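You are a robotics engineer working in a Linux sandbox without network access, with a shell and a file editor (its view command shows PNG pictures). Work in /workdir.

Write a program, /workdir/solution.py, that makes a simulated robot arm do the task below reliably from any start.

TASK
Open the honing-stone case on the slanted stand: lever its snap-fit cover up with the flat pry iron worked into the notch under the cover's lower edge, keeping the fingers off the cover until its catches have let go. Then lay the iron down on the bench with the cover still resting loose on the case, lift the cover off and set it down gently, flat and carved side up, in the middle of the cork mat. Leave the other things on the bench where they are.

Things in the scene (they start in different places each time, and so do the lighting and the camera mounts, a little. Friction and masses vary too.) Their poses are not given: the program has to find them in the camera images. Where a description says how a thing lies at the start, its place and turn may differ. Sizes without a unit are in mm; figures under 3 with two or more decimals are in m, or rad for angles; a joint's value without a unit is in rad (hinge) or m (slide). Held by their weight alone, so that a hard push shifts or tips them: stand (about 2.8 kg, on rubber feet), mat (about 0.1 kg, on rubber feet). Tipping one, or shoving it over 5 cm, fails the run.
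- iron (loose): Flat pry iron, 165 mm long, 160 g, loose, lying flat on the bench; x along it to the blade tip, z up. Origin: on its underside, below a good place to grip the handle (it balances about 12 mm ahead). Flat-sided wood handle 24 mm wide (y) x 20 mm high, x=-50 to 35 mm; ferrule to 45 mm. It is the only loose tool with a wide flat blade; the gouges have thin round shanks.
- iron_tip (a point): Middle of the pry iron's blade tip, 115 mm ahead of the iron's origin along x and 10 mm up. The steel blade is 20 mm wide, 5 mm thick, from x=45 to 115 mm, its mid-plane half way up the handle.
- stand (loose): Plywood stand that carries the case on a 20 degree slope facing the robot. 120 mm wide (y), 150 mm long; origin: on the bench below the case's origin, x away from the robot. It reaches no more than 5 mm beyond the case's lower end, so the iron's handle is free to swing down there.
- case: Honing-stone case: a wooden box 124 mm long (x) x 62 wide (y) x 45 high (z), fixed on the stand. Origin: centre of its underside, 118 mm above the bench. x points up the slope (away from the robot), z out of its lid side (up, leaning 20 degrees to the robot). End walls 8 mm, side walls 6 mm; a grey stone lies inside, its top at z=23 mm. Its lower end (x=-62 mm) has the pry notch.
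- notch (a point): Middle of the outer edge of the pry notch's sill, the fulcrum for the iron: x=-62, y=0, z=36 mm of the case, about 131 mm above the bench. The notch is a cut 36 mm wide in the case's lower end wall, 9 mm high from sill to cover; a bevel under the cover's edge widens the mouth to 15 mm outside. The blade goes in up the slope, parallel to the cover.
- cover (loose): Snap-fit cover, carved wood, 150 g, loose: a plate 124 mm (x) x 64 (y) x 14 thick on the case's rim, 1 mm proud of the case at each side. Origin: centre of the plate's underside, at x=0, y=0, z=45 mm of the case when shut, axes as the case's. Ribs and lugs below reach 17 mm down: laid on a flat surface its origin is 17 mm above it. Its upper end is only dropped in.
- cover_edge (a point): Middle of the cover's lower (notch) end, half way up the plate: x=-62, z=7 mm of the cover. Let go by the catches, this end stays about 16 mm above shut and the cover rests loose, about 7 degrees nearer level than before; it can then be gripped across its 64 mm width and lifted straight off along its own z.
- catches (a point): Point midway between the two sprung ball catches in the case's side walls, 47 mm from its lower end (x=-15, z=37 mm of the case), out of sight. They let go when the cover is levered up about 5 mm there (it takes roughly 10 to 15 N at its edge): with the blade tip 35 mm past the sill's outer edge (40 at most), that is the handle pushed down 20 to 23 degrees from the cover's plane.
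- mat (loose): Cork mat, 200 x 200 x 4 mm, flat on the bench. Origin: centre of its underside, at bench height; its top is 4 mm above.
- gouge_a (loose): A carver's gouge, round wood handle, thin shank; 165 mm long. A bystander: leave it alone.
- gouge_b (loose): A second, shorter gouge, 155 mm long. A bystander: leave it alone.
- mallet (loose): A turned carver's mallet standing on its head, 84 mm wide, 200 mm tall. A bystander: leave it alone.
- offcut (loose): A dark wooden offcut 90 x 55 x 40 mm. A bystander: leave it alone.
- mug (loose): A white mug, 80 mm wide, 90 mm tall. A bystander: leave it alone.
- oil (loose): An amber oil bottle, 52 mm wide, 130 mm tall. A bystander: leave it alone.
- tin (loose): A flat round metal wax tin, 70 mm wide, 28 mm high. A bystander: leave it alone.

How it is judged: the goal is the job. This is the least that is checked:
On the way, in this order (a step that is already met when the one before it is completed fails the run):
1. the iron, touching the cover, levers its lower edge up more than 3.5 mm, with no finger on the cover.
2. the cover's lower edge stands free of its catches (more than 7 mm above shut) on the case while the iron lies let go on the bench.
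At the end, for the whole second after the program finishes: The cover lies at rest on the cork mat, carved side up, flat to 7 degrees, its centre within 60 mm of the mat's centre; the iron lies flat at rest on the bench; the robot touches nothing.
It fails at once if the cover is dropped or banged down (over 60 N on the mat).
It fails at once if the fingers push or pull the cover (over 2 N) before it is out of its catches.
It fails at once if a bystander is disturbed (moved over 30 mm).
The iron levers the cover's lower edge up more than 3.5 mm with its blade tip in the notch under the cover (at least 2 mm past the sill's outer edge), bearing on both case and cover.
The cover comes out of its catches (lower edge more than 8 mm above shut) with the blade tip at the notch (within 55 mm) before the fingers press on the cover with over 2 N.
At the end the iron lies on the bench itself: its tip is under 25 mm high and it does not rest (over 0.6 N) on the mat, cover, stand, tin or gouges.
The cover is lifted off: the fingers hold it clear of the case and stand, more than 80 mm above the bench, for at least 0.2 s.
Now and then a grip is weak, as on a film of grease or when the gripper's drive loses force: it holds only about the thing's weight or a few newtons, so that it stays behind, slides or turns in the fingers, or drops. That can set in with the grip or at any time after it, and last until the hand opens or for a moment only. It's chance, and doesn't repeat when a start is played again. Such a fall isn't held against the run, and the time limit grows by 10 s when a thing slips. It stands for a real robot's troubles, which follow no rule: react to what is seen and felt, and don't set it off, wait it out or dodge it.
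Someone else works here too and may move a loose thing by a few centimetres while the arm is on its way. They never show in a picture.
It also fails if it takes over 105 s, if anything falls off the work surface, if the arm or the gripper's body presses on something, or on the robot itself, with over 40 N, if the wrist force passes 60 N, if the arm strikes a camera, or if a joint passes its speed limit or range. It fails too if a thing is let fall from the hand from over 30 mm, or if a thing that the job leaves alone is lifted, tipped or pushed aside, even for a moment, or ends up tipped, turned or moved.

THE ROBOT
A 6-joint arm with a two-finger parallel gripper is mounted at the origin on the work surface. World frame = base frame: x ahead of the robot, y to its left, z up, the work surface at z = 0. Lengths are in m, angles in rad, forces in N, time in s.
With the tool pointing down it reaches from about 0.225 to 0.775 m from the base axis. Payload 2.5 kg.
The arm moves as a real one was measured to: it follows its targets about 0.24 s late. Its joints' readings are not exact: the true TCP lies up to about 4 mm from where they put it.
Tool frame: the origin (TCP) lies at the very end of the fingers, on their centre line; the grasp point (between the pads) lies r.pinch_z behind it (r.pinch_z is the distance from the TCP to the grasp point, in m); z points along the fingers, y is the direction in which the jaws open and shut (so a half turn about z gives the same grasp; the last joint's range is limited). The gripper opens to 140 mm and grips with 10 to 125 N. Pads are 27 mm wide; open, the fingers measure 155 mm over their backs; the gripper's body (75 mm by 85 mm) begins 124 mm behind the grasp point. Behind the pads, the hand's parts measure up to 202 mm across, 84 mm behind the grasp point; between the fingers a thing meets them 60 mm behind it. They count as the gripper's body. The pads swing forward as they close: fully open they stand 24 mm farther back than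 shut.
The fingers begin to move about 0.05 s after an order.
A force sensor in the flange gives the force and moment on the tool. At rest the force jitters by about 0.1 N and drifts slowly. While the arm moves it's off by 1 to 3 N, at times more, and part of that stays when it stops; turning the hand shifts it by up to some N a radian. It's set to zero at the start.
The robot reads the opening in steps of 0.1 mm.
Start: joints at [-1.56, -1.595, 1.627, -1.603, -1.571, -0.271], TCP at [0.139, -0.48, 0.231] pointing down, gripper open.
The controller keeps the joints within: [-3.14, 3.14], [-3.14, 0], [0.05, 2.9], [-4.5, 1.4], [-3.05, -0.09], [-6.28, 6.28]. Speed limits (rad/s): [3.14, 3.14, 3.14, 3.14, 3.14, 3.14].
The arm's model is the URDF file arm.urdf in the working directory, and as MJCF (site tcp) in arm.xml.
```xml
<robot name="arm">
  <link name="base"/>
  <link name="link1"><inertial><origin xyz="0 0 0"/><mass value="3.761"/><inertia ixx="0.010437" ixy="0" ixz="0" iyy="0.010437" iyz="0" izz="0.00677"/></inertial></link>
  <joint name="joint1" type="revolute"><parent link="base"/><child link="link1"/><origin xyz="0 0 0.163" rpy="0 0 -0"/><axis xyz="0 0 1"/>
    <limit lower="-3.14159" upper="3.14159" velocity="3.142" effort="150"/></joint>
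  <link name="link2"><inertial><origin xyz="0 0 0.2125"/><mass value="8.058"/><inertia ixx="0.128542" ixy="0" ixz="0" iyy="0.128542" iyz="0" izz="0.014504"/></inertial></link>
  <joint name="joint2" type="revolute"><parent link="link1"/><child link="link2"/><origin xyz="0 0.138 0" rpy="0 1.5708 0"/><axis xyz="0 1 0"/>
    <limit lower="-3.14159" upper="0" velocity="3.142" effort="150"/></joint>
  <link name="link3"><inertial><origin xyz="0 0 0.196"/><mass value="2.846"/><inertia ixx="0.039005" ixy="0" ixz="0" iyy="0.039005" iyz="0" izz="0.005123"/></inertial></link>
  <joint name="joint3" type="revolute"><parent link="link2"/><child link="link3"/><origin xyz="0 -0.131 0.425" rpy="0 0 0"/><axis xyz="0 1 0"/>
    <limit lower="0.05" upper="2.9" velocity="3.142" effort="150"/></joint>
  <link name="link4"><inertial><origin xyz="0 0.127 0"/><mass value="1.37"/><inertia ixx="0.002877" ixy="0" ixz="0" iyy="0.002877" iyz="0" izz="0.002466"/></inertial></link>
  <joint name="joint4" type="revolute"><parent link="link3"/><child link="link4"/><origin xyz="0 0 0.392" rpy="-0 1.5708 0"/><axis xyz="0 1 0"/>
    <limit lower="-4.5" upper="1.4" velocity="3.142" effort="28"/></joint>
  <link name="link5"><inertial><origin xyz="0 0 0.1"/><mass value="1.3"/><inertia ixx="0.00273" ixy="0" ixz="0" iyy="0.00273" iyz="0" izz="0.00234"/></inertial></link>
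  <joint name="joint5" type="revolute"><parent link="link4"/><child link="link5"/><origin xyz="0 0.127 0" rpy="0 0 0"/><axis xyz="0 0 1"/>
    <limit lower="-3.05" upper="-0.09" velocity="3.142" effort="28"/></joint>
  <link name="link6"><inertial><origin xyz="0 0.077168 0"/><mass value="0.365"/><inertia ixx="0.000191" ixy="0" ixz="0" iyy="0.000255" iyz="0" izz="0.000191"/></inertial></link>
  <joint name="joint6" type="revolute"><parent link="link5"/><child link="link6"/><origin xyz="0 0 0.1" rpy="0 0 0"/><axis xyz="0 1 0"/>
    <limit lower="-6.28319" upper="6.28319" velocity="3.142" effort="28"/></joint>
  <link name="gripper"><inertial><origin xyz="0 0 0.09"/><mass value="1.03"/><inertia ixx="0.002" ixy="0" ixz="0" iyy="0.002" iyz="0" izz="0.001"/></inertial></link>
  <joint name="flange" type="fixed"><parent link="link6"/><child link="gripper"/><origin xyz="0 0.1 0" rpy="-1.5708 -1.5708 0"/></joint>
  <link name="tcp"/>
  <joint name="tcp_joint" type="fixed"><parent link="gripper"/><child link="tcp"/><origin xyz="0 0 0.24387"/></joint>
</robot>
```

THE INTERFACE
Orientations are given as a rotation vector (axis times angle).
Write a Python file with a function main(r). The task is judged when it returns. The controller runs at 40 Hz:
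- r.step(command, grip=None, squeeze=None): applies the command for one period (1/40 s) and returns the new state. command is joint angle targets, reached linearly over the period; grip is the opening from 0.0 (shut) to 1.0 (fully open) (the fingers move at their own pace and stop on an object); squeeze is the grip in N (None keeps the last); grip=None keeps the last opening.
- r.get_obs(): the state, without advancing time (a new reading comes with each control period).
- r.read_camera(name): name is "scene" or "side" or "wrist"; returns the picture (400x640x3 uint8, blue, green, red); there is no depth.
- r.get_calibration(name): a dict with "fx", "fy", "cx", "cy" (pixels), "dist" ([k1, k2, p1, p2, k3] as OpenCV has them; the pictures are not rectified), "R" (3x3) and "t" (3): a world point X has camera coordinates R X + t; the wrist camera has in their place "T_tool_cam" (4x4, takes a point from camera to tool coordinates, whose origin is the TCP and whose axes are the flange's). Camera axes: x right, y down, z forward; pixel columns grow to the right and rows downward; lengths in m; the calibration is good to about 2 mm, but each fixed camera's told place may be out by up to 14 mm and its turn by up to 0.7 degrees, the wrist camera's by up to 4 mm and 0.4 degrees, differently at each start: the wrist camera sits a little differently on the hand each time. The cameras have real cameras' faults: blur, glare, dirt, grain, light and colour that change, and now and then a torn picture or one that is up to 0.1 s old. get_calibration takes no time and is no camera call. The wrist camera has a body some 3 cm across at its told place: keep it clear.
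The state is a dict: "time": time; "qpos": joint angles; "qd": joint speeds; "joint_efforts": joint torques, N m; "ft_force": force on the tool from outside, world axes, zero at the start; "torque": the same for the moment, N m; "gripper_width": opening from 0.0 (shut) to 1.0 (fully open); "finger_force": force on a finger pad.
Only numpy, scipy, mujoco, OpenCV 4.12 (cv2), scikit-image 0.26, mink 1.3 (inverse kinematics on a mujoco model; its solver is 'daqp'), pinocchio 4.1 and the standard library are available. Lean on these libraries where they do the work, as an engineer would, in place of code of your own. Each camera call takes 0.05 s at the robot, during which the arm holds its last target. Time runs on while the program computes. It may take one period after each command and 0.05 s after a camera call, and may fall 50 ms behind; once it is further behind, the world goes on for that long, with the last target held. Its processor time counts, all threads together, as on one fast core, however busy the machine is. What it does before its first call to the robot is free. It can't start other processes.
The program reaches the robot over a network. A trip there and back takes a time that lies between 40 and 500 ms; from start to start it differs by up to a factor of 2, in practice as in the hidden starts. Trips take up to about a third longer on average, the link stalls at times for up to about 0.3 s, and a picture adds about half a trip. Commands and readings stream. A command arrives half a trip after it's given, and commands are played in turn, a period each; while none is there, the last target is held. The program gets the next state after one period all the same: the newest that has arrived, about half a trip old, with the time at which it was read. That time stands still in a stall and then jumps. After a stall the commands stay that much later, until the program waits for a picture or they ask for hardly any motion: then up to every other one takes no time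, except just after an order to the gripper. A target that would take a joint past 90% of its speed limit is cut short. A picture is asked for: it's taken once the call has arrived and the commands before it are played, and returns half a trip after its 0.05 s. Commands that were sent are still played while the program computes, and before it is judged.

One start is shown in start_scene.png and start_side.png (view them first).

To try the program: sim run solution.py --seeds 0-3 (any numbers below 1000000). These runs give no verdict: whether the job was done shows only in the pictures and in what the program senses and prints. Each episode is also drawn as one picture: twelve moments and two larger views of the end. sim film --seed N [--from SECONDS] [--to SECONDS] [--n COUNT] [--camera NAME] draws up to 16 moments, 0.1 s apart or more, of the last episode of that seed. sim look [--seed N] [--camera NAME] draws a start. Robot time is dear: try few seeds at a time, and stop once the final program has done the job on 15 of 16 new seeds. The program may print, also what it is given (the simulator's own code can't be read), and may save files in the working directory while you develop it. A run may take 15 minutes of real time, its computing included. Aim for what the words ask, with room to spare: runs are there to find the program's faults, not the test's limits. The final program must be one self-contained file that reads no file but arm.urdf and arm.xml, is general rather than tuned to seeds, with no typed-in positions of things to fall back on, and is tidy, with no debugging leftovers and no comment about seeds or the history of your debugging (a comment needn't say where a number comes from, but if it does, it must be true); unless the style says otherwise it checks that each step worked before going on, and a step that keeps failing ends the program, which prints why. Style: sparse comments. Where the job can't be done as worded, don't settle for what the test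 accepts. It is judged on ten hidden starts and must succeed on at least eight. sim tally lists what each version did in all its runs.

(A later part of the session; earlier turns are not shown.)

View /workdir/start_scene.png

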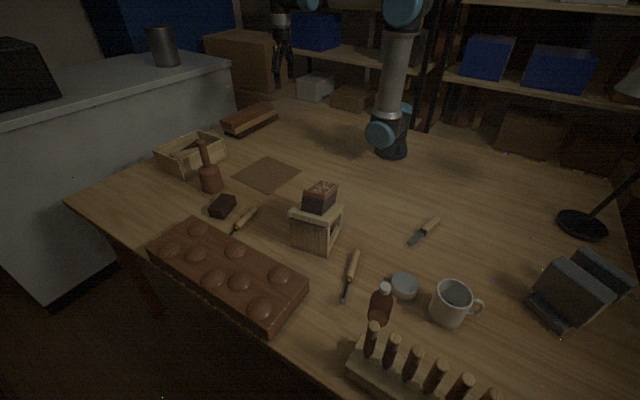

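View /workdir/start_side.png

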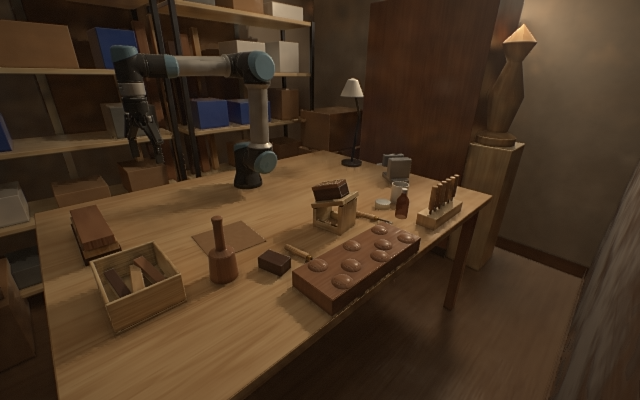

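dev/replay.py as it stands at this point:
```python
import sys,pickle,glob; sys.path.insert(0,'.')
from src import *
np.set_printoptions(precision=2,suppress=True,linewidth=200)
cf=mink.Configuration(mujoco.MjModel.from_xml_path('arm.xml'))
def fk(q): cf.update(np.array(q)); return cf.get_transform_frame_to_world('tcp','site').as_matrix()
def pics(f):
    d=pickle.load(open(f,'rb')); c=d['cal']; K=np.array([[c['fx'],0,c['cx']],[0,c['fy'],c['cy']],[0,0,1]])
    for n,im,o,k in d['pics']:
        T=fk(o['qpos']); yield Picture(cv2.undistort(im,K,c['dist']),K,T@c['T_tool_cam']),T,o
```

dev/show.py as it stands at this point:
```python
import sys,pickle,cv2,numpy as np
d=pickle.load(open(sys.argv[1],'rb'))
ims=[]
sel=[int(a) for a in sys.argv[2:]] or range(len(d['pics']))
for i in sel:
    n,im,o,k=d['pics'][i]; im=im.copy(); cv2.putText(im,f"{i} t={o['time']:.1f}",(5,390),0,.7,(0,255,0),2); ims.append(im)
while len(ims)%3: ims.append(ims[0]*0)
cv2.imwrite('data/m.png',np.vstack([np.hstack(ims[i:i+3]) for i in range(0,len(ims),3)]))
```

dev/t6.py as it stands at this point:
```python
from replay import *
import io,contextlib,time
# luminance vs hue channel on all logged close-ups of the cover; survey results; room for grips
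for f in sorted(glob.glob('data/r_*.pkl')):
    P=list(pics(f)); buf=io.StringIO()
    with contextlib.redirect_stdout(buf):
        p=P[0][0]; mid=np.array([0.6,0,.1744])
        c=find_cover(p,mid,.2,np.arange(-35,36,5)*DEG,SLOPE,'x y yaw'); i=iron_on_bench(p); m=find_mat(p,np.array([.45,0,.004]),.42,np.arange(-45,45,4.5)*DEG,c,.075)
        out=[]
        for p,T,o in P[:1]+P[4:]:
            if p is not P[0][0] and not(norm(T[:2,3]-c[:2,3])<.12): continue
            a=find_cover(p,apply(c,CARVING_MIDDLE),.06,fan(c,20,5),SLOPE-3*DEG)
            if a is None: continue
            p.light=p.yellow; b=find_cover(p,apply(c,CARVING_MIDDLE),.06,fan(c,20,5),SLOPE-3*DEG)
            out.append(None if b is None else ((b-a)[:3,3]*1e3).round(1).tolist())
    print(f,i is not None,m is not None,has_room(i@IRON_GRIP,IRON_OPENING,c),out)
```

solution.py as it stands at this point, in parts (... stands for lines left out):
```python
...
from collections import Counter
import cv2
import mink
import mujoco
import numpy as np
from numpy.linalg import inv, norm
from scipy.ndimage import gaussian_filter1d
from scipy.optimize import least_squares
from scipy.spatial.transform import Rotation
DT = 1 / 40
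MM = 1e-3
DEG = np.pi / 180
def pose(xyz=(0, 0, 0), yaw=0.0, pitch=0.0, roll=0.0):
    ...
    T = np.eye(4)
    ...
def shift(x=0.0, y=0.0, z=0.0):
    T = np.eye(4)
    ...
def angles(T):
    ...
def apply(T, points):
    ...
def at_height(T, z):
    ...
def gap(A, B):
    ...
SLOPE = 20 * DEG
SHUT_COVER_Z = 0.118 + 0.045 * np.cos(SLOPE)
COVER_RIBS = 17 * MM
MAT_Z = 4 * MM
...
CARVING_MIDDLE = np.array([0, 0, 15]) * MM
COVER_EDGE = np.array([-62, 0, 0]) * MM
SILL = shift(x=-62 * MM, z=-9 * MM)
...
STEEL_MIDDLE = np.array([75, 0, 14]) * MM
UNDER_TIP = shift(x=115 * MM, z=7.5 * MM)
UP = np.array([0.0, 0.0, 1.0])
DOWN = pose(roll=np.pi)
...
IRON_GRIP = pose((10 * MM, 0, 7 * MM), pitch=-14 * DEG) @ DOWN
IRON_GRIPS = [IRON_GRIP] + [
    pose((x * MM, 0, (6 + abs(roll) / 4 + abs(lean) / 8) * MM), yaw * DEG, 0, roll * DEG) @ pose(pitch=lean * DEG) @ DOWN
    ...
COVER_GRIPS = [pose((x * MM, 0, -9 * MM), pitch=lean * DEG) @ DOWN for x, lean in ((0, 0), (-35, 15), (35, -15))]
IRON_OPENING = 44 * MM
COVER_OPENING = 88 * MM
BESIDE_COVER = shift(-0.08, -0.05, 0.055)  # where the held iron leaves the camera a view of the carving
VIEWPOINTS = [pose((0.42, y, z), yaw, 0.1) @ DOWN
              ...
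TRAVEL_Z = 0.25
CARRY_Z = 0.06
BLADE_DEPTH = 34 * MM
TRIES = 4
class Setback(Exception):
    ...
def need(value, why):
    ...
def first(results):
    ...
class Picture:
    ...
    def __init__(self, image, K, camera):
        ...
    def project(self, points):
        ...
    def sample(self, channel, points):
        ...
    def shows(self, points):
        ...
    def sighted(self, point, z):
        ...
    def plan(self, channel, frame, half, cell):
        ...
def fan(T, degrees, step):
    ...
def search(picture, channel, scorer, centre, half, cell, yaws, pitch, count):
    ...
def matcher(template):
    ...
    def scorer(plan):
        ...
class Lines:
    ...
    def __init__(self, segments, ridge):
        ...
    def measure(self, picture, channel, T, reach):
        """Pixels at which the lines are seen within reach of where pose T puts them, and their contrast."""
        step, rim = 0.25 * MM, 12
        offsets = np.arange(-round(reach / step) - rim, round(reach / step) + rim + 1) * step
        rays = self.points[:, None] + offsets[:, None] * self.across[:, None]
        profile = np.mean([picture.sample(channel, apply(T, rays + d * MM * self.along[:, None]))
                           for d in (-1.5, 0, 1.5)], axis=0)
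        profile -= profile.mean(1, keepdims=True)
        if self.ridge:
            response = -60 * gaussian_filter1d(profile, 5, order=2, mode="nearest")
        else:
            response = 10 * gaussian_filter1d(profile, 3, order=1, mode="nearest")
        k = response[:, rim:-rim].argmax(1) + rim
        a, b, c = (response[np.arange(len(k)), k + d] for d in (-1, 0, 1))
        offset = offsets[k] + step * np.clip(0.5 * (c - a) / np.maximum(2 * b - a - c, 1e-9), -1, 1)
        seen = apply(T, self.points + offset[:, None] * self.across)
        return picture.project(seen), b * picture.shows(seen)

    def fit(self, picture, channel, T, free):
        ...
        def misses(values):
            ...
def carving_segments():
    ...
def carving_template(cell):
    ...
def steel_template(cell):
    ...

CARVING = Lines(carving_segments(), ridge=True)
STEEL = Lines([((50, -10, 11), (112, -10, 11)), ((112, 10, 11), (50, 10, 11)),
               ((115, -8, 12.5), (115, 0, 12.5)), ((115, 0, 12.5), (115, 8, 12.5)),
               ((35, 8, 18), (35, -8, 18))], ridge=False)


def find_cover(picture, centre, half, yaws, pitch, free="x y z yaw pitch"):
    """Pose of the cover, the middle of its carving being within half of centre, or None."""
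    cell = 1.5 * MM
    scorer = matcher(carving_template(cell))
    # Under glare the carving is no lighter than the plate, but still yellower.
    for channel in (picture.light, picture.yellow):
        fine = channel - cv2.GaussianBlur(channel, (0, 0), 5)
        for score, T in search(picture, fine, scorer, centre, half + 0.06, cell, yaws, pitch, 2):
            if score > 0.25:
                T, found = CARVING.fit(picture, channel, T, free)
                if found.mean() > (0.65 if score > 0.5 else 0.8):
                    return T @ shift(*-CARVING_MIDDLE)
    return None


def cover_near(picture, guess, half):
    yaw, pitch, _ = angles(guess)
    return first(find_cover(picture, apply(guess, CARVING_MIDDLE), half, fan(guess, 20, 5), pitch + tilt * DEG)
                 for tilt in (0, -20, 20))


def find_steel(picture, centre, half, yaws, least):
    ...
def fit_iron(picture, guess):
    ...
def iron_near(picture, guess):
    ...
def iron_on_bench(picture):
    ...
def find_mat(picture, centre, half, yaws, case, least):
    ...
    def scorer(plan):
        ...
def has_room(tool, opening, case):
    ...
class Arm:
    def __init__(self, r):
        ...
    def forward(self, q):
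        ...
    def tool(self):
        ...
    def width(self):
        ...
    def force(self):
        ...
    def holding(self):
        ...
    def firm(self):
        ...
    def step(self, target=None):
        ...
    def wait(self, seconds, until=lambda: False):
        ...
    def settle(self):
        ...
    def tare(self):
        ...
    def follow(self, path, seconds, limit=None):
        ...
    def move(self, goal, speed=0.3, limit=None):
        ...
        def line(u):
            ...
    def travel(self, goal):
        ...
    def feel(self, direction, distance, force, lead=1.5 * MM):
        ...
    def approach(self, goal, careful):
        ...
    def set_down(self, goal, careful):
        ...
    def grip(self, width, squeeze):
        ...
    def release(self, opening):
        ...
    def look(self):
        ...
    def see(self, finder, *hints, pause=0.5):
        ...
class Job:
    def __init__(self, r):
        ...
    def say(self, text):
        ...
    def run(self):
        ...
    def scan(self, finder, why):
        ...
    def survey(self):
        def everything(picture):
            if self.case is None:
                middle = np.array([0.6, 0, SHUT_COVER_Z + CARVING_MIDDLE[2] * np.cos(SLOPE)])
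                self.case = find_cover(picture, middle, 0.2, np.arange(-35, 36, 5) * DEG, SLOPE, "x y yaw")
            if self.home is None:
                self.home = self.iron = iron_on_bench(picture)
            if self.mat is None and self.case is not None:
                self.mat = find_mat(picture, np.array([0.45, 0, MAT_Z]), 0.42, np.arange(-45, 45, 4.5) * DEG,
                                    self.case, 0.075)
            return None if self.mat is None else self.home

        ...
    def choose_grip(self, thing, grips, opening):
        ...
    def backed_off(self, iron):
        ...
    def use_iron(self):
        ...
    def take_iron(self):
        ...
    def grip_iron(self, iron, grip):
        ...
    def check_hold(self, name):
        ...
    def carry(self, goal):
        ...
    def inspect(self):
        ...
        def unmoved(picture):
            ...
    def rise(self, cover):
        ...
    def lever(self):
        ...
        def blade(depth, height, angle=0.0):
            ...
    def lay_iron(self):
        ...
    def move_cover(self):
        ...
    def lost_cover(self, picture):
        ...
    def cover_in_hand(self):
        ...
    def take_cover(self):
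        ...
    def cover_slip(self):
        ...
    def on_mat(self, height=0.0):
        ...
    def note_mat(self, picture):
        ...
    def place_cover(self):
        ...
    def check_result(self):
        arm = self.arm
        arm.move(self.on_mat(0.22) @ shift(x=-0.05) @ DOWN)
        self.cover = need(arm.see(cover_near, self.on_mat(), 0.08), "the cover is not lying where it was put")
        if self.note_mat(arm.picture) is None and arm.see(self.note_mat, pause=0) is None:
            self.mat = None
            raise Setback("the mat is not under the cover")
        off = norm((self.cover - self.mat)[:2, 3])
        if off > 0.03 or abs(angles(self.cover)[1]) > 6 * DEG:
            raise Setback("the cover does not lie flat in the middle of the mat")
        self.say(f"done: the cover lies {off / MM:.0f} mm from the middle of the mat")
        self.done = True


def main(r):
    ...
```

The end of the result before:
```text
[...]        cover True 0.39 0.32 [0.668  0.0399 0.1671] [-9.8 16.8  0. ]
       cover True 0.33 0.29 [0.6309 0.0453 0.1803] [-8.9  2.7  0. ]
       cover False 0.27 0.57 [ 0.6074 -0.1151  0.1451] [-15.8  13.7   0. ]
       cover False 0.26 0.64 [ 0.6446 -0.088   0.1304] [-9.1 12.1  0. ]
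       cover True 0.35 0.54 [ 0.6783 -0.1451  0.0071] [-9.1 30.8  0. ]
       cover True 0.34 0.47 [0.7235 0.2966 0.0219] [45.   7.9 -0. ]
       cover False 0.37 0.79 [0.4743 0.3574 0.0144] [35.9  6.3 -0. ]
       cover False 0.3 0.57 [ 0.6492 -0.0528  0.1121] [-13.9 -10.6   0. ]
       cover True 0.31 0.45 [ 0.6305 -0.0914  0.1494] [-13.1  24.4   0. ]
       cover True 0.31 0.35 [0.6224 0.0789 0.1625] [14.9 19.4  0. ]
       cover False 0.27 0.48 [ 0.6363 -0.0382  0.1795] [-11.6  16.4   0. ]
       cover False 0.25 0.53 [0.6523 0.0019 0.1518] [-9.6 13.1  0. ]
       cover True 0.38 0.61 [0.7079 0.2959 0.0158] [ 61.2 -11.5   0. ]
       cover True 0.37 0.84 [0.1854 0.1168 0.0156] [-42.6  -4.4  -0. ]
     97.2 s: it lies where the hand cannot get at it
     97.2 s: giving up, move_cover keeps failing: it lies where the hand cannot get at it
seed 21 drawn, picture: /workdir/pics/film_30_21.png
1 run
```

```bash
cd /workdir && cat > dev/t7.py <<'E'
from replay import *
P=list(pics('data/r_220332571.pkl')); out=[]
for k,(p,T,o) in enumerate(P):
    if 44<o['time']<60:
        print(k,o['time'],T[:3,3])
        g=pose((.468,.35,.021),37*DEG) if o['time']>52 else T@inv(COVER_GRIPS[0])
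        c=cover_near(p,g,.05)
        if c is None: continue
        for C in (c, g if o['time']>52 else c):
            Tc=C@shift(*CARVING_MIDDLE)
            if C is g: Tc,f=CARVING.fit(p,p.light,Tc,'x y yaw'); print('flat',f)
            im=np.clip((p.plan(p.colour,Tc,.075,.00025)-10)*1.5,0,255).astype('u1')[140:-140].copy()
            for a,b in carving_segments(): cv2.line(im,(int(a[0]*4+300),int(a[1]*4+160)),(int(b[0]*4+300),int(b[1]*4+160)),(0,255,0))
            out.append(im)
cv2.imwrite('data/m.png',np.vstack([np.hstack(out[i:i+2]) for i in range(0,len(out),2)]))
E
python3 dev/t7.py; cp data/m.png data/m1.png; python3 dev/show.py data/r_220332571.pkl 11 12 13 14 15 16
```

View /workdir/data/m1.png

View /workdir/data/m.png

```text
8 44.5333 [ 0.63 -0.03  0.2 ]
   cover True 0.36 0.99 [ 0.62 -0.03  0.23] [-10.6  12.3   0. ]
9 46.4083 [0.53 0.17 0.21]
   cover True 0.36 0.96 [0.53 0.17 0.24] [37.1 -0.1  0. ]
10 49.0667 [0.47 0.35 0.04]
   cover True 0.44 0.97 [0.47 0.35 0.07] [37.1 -0.2  0. ]
11 54.6083 [0.43 0.32 0.24]
   cover True 0.7 0.95 [0.47 0.35 0.05] [36.9  7.8  0. ]
flat [0.71 1.   1.   1.   1.   1.   1.   1.   1.   1.   1.   1.   1.   1.   1.   1.   1.   1.   1.   1.   1.   1.  ]
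12 56.35 [0.47 0.35 0.07]
   cover True 0.61 0.9 [0.47 0.35 0.04] [37.1  4.1  0. ]
flat [1. 1. 1. 1. 1. 1. 1. 1. 1. 1. 1. 1. 1. 1. 1. 1. 1. 1. 1. 1. 1. 1.]
```

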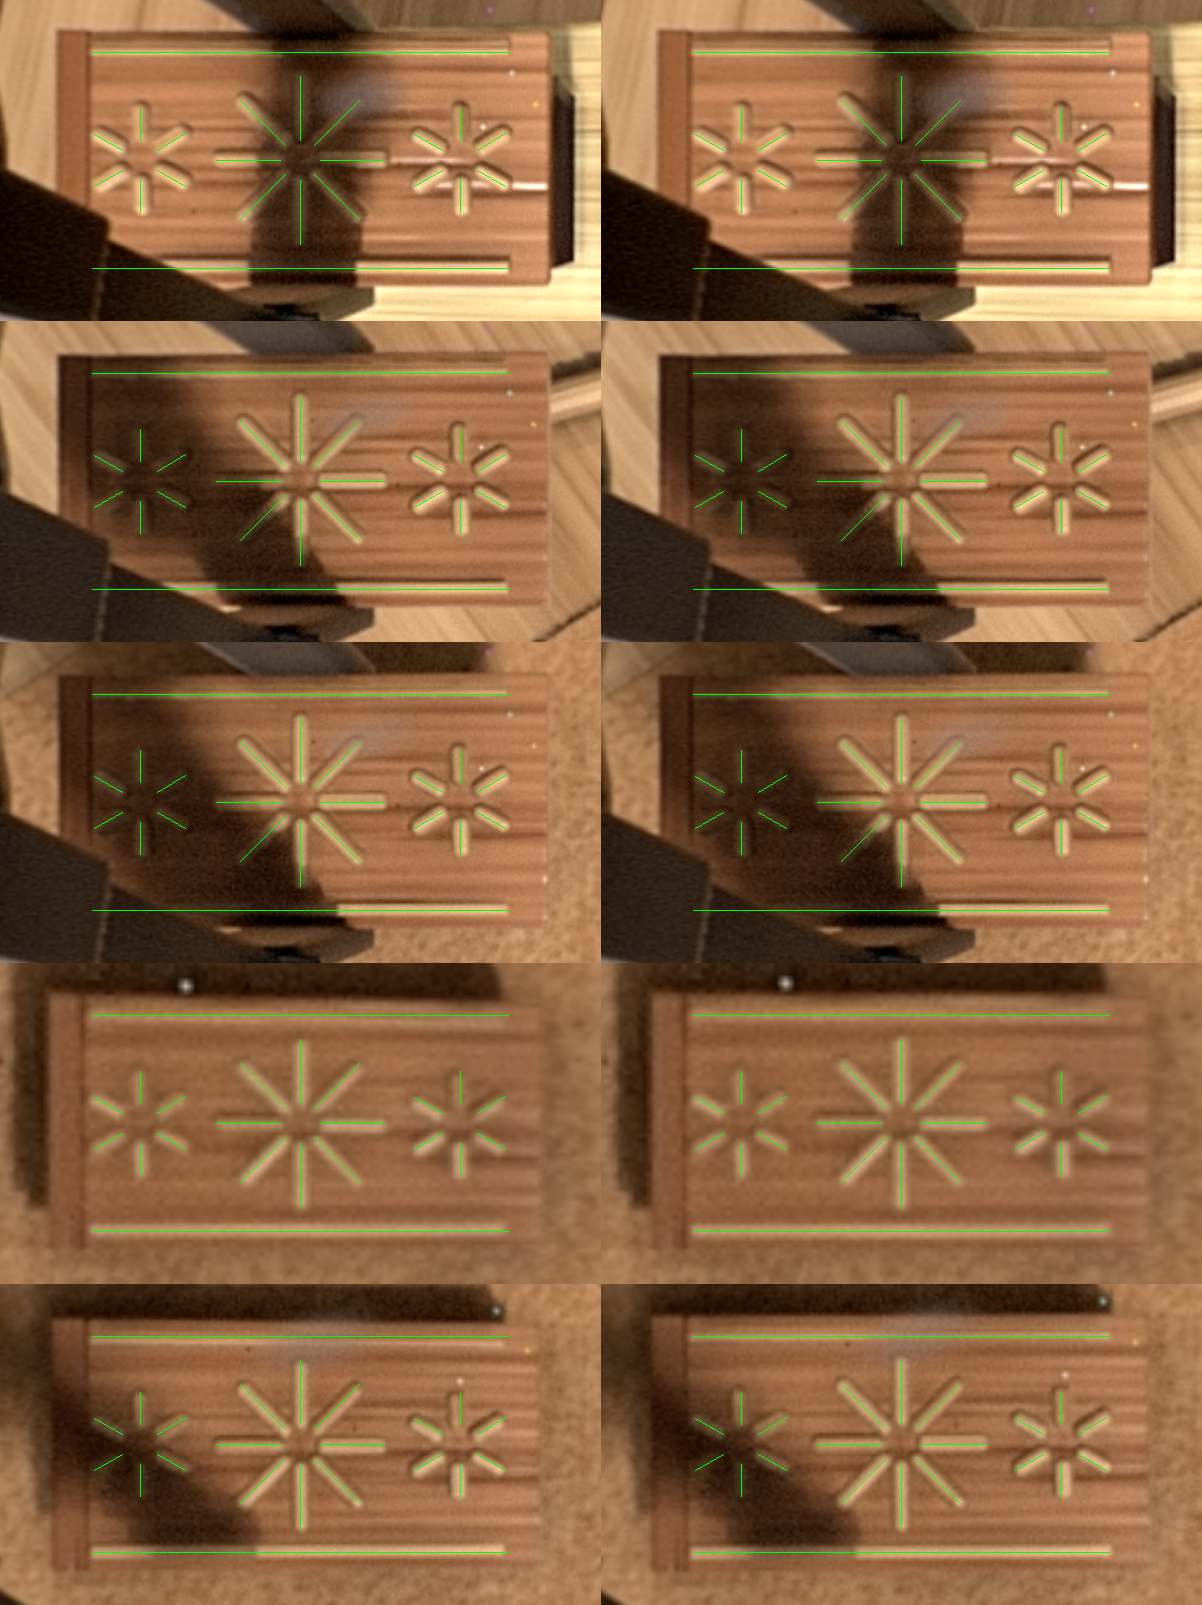

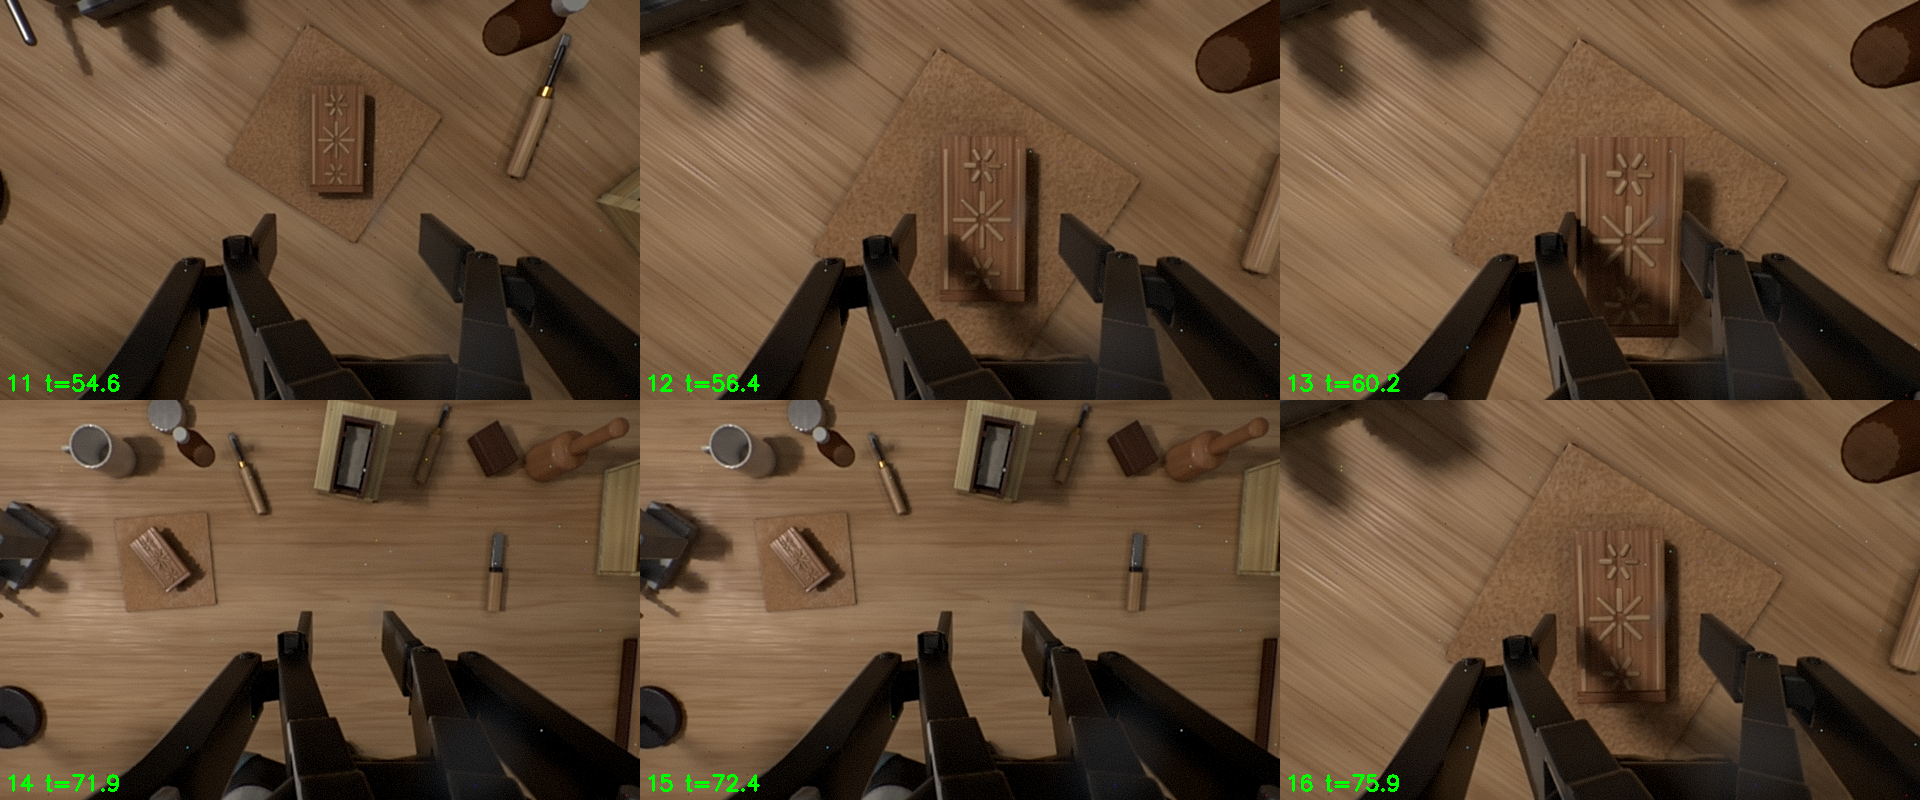

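```bash
cd /workdir && cat > dev/t8.py <<'E'
from replay import *
import io,contextlib,re
rows={'mat':[],'shut':[],'loose':[],'hand':[]}
for f in sorted(glob.glob('data/r_*.pkl')):
    P=list(pics(f)); buf=io.StringIO()
    with contextlib.redirect_stdout(buf):
        p=P[0][0]; c=find_cover(p,np.array([0.6,0,.1744]),.2,np.arange(-35,36,5)*DEG,SLOPE,'x y yaw')
        if c is None: print('NO CASE',f,file=sys.stderr); continue
        m=find_mat(p,np.array([.45,0,.004]),.42,np.arange(-45,45,4.5)*DEG,c,.075); hi=None
        for p,T,o in P[1:]:
            w=o['gripper_width']*140
            if T[2,3]>.35: continue
            if 55<w<66 and o['finger_force']>5:
                a=cover_near(p,T@inv(COVER_GRIPS[0]),.03); kind='hand'; ref=angles(T@DOWN)[1]
            elif w>80 and norm((T-m)[:2,3])<.07: a=cover_near(p,pose((*m[:2,3],.021),angles(T@DOWN)[0]),.08); kind='mat'; ref=0
            elif norm((T-c)[:2,3])<.12 and T[2,3]>.16 and (w<25 or w>80):
                a=cover_near(p,c@pose(pitch=-3*DEG),.06); kind='shut' if a is not None and a[2,3]-c[2,3]-(hi or 0)<(.0045 if hi else 1) else 'loose'; ref=SLOPE if kind=='shut' else 13.2*DEG
                if a is not None and hi is None: hi=a[2,3]-c[2,3]
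            else: continue
            if a is None: print('miss',f,o['time'],kind,buf.getvalue().splitlines()[-1],file=sys.stderr); continue
            z={'hand':-(inv(T)@a)[2,3]-.008,'mat':a[2,3]-.021,'shut':a[2,3]-c[2,3],'loose':a[2,3]-c[2,3]-.007}[kind]-(hi or 0)
            last=buf.getvalue().splitlines()[-1].split()
            rows[kind].append((z*1e3,(angles(a)[1]-ref)/DEG,float(last[3]),last[1]=='True'))
for k,v in rows.items():
    v=np.array(v); print(k,len(v),'mean',v.mean(0),'sd',v.std(0),'min',v.min(0),'max',v.max(0))
E
python3 dev/t8.py; python3 - <<'E'
s=open('dev/src.py').read()
a='''            response = -60 * gaussian_filter1d(profile, 5, order=2, mode="nearest")
'''
b='''            # A ridge must stand out from both its flanks, which a shadow's edge does not.
            smooth = gaussian_filter1d(profile, 2, mode="nearest")
            flank = np.maximum(np.roll(smooth, 10, axis=1), np.roll(smooth, -10, axis=1))
            response = np.minimum(-60 * gaussian_filter1d(profile, 5, order=2, mode="nearest"), 2 * (smooth - flank))
'''
assert a in s
open('dev/src.py','w').write(s.replace(a,b))
E
echo; python3 dev/t8.py
```

```text
mat 21 mean [1.64 0.26 0.98 1.  ] sd [3.11 2.63 0.04 0.  ] min [-1.58 -3.72  0.9   1.  ] max [9.24 7.83 1.   1.  ]
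shut 22 mean [0.02 0.67 0.99 1.  ] sd [0.06 0.81 0.01 0.  ] min [-0.08 -0.75  0.97  1.  ] max [0.24 2.07 1.   1.  ]
loose 36 mean [-0.32  0.27  0.99  1.  ] sd [0.69 0.86 0.01 0.  ] min [-2.2  -1.75  0.95  1.  ] max [1.58 1.99 1.   1.  ]
hand 42 mean [-1.07 -0.29  0.96  1.  ] sd [2.22 1.49 0.03 0.  ] min [-8.11 -6.46  0.89  1.  ] max [2.38 1.67 1.   1.  ]

mat 21 mean [ 0.51 -0.86  0.99  1.  ] sd [0.7  1.33 0.01 0.  ] min [-1.49 -3.71  0.96  1.  ] max [1.66 2.11 1.   1.  ]
shut 22 mean [0.01 0.64 1.   1.  ] sd [0.06 0.77 0.01 0.  ] min [-0.08 -0.75  0.97  1.  ] max [0.23 2.08 1.   1.  ]
loose 36 mean [-0.23  0.36  0.99  1.  ] sd [0.7  0.86 0.01 0.  ] min [-1.73 -1.64  0.95  1.  ] max [1.74 2.06 1.   1.  ]
hand 42 mean [-1.06 -0.43  0.96  1.  ] sd [2.24 1.56 0.03 0.  ] min [-7.84 -6.68  0.86  1.  ] max [2.46 1.44 1.   1.  ]
```

```bash
cd /workdir && python3 - <<'E'
s=open('dev/src.py').read()
def rep(a,b):
    global s
    assert s.count(a)==1,(s.count(a),a)
    s=s.replace(a,b)
rep('def find_cover(picture, centre, half, yaws, pitch, free="x y z yaw pitch"):','def find_cover(picture, centre, half, yaws, pitch, free="x y yaw"):')
rep("fan(guess, 20, 5), pitch + tilt * DEG)\n                 for tilt in (0, -20, 20))",'fan(guess, 20, 5), pitch + tilt * DEG,\n                            "x y z yaw pitch") for tilt in (0, -20, 20))')
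rep(', SLOPE, "x y yaw")',', SLOPE)')
rep("if score > 0.25:","if score > 0.25 and norm(T[:2, 3]) > 0.27:")
rep("> 6 * DEG:\n            raise Setback(\"the cover does not lie","> 7 * DEG:\n            raise Setback(\"the cover does not lie")
open('dev/src.py','w').write(s)
E
cat > dev/t9.py <<'E'
from replay import *
import io,contextlib
for f in sorted(glob.glob('data/r_*.pkl')):
    P=list(pics(f)); j=Job.__new__(Job)
    with contextlib.redirect_stdout(io.StringIO()):
        p=P[0][0]; j.case=find_cover(p,np.array([0.6,0,.1744]),.2,np.arange(-35,36,5)*DEG,SLOPE)
        j.mat=find_mat(p,np.array([.45,0,.004]),.42,np.arange(-45,45,4.5)*DEG,j.case,.075)
    for p,T,o in P:
        if T[2,3]<.4: continue
        buf=io.StringIO()
        with contextlib.redirect_stdout(buf):
            if o['time']<35: a=find_cover(p,np.r_[(j.case+j.mat)[:2,3]/2,.032],.28,np.arange(-90,90,6)*DEG,0)
            else: a=j.lost_cover(p)
        print(f[7:16],round(o['time']),None if a is None else a[:3,3],[tuple(l.split()[1:4]) for l in buf.getvalue().splitlines()])
E
python3 dev/t9.py | tr -d "'"
```

```text
217856954 3 None [(True, 0.3, 0.06), (False, 0.33, 0.16), (False, 0.29, 0.33)]
217890828 3 None [(True, 0.3, 0.06), (False, 0.33, 0.16), (False, 0.29, 0.33)]
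218390441 3 None [(True, 0.38, 0.16), (True, 0.34, 0.05), (False, 0.3, 0.34), (False, 0.3, 0.3)]
218390836 3 None [(True, 0.42, 0.24), (False, 0.29, 0.35), (False, 0.27, 0.37)]
218391208 3 None [(True, 0.39, 0.19), (True, 0.34, 0.28), (False, 0.3, 0.45), (False, 0.29, 0.39)]
218391316 3 None [(True, 0.33, 0.14), (True, 0.33, 0.14), (False, 0.29, 0.45), (False, 0.29, 0.28)]
218622918 3 None [(True, 0.38, 0.16), (True, 0.34, 0.05), (False, 0.3, 0.34), (False, 0.3, 0.3)]
218622946 3 None [(True, 0.41, 0.26), (True, 0.37, 0.23), (False, 0.28, 0.29), (False, 0.27, 0.2)]
218622946 3 None [(True, 0.42, 0.25), (True, 0.36, 0.28), (False, 0.31, 0.34), (False, 0.25, 0.34)]
218623089 3 None [(True, 0.41, 0.52), (True, 0.4, 0.48), (False, 0.28, 0.34), (False, 0.27, 0.46)]
218623177 3 None [(True, 0.4, 0.29), (False, 0.31, 0.38), (False, 0.31, 0.27)]
218752043 3 None [(True, 0.42, 0.24), (True, 0.4, 0.12), (False, 0.3, 0.41), (False, 0.29, 0.4)]
218759280 3 None [(True, 0.36, 0.18), (True, 0.33, 0.14), (False, 0.29, 0.19), (False, 0.29, 0.32)]
218761547 3 None [(True, 0.41, 0.26), (True, 0.35, 0.23), (False, 0.29, 0.4), (False, 0.26, 0.22)]
218763345 3 None [(True, 0.42, 0.2), (False, 0.35, 0.19)]
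219042111 3 None [(True, 0.41, 0.12), (True, 0.4, 0.24), (False, 0.34, 0.39), (False, 0.33, 0.29)]
219042407 3 None [(True, 0.36, 0.28), (True, 0.36, 0.11), (False, 0.29, 0.3), (False, 0.27, 0.43)]
219042407 50 [ 0.41 -0.1   0.02] [(True, 0.35, 0.21), (True, 0.28, 0.13), (True, 0.8, 1.0)]
219617757 3 None [(True, 0.36, 0.26), (True, 0.36, 0.29), (False, 0.28, 0.4), (False, 0.27, 0.41)]
219617757 17 None [(True, 0.38, 0.32), (True, 0.36, 0.35), (False, 0.28, 0.41), (False, 0.27, 0.42)]
219617757 18 None [(True, 0.37, 0.34), (True, 0.36, 0.33), (False, 0.28, 0.35), (False, 0.27, 0.35)]
219617757 19 None [(True, 0.36, 0.32), (True, 0.36, 0.31), (False, 0.29, 0.38), (False, 0.28, 0.51)]
219618205 3 None [(True, 0.34, 0.07), (True, 0.33, 0.03), (False, 0.26, 0.08), (False, 0.26, 0.45)]
219618205 31 None [(True, 0.34, 0.07), (True, 0.33, 0.03), (False, 0.29, 0.49), (False, 0.27, 0.52)]
219618485 3 None [(True, 0.43, 0.11), (False, 0.35, 0.22)]
219618485 31 None [(True, 0.44, 0.2), (True, 0.39, 0.17), (False, 0.34, 0.23)]
220332571 3 None [(True, 0.36, 0.26), (True, 0.36, 0.29), (False, 0.28, 0.4), (False, 0.27, 0.41)]
220332571 72 None [(True, 0.37, 0.26), (True, 0.32, 0.11), (False, 0.3, 0.43), (False, 0.28, 0.51), (True, 0.36, 0.32), (True, 0.35, 0.18), (False, 0.34, 0.6), (False, 0.34, 0.36)]
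220332571 72 None [(True, 0.38, 0.21), (True, 0.32, 0.12), (False, 0.27, 0.51), (False, 0.27, 0.42), (True, 0.36, 0.24), (True, 0.35, 0.29), (False, 0.34, 0.4), (False, 0.32, 0.69)]
220332571 95 None [(True, 0.37, 0.28), (True, 0.32, 0.14), (False, 0.3, 0.35), (False, 0.28, 0.39), (True, 0.36, 0.28), (True, 0.35, 0.31), (False, 0.34, 0.54), (False, 0.33, 0.41)]
220332571 95 None [(True, 0.38, 0.2), (True, 0.32, 0.14), (False, 0.27, 0.46), (False, 0.26, 0.46), (True, 0.36, 0.41), (True, 0.35, 0.32), (False, 0.37, 0.62), (False, 0.32, 0.44)]
220332571 97 None [(True, 0.31, 0.39), (True, 0.31, 0.16), (False, 0.29, 0.45), (False, 0.27, 0.32), (True, 0.4, 0.37), (False, 0.33, 0.32), (False, 0.3, 0.32)]
```

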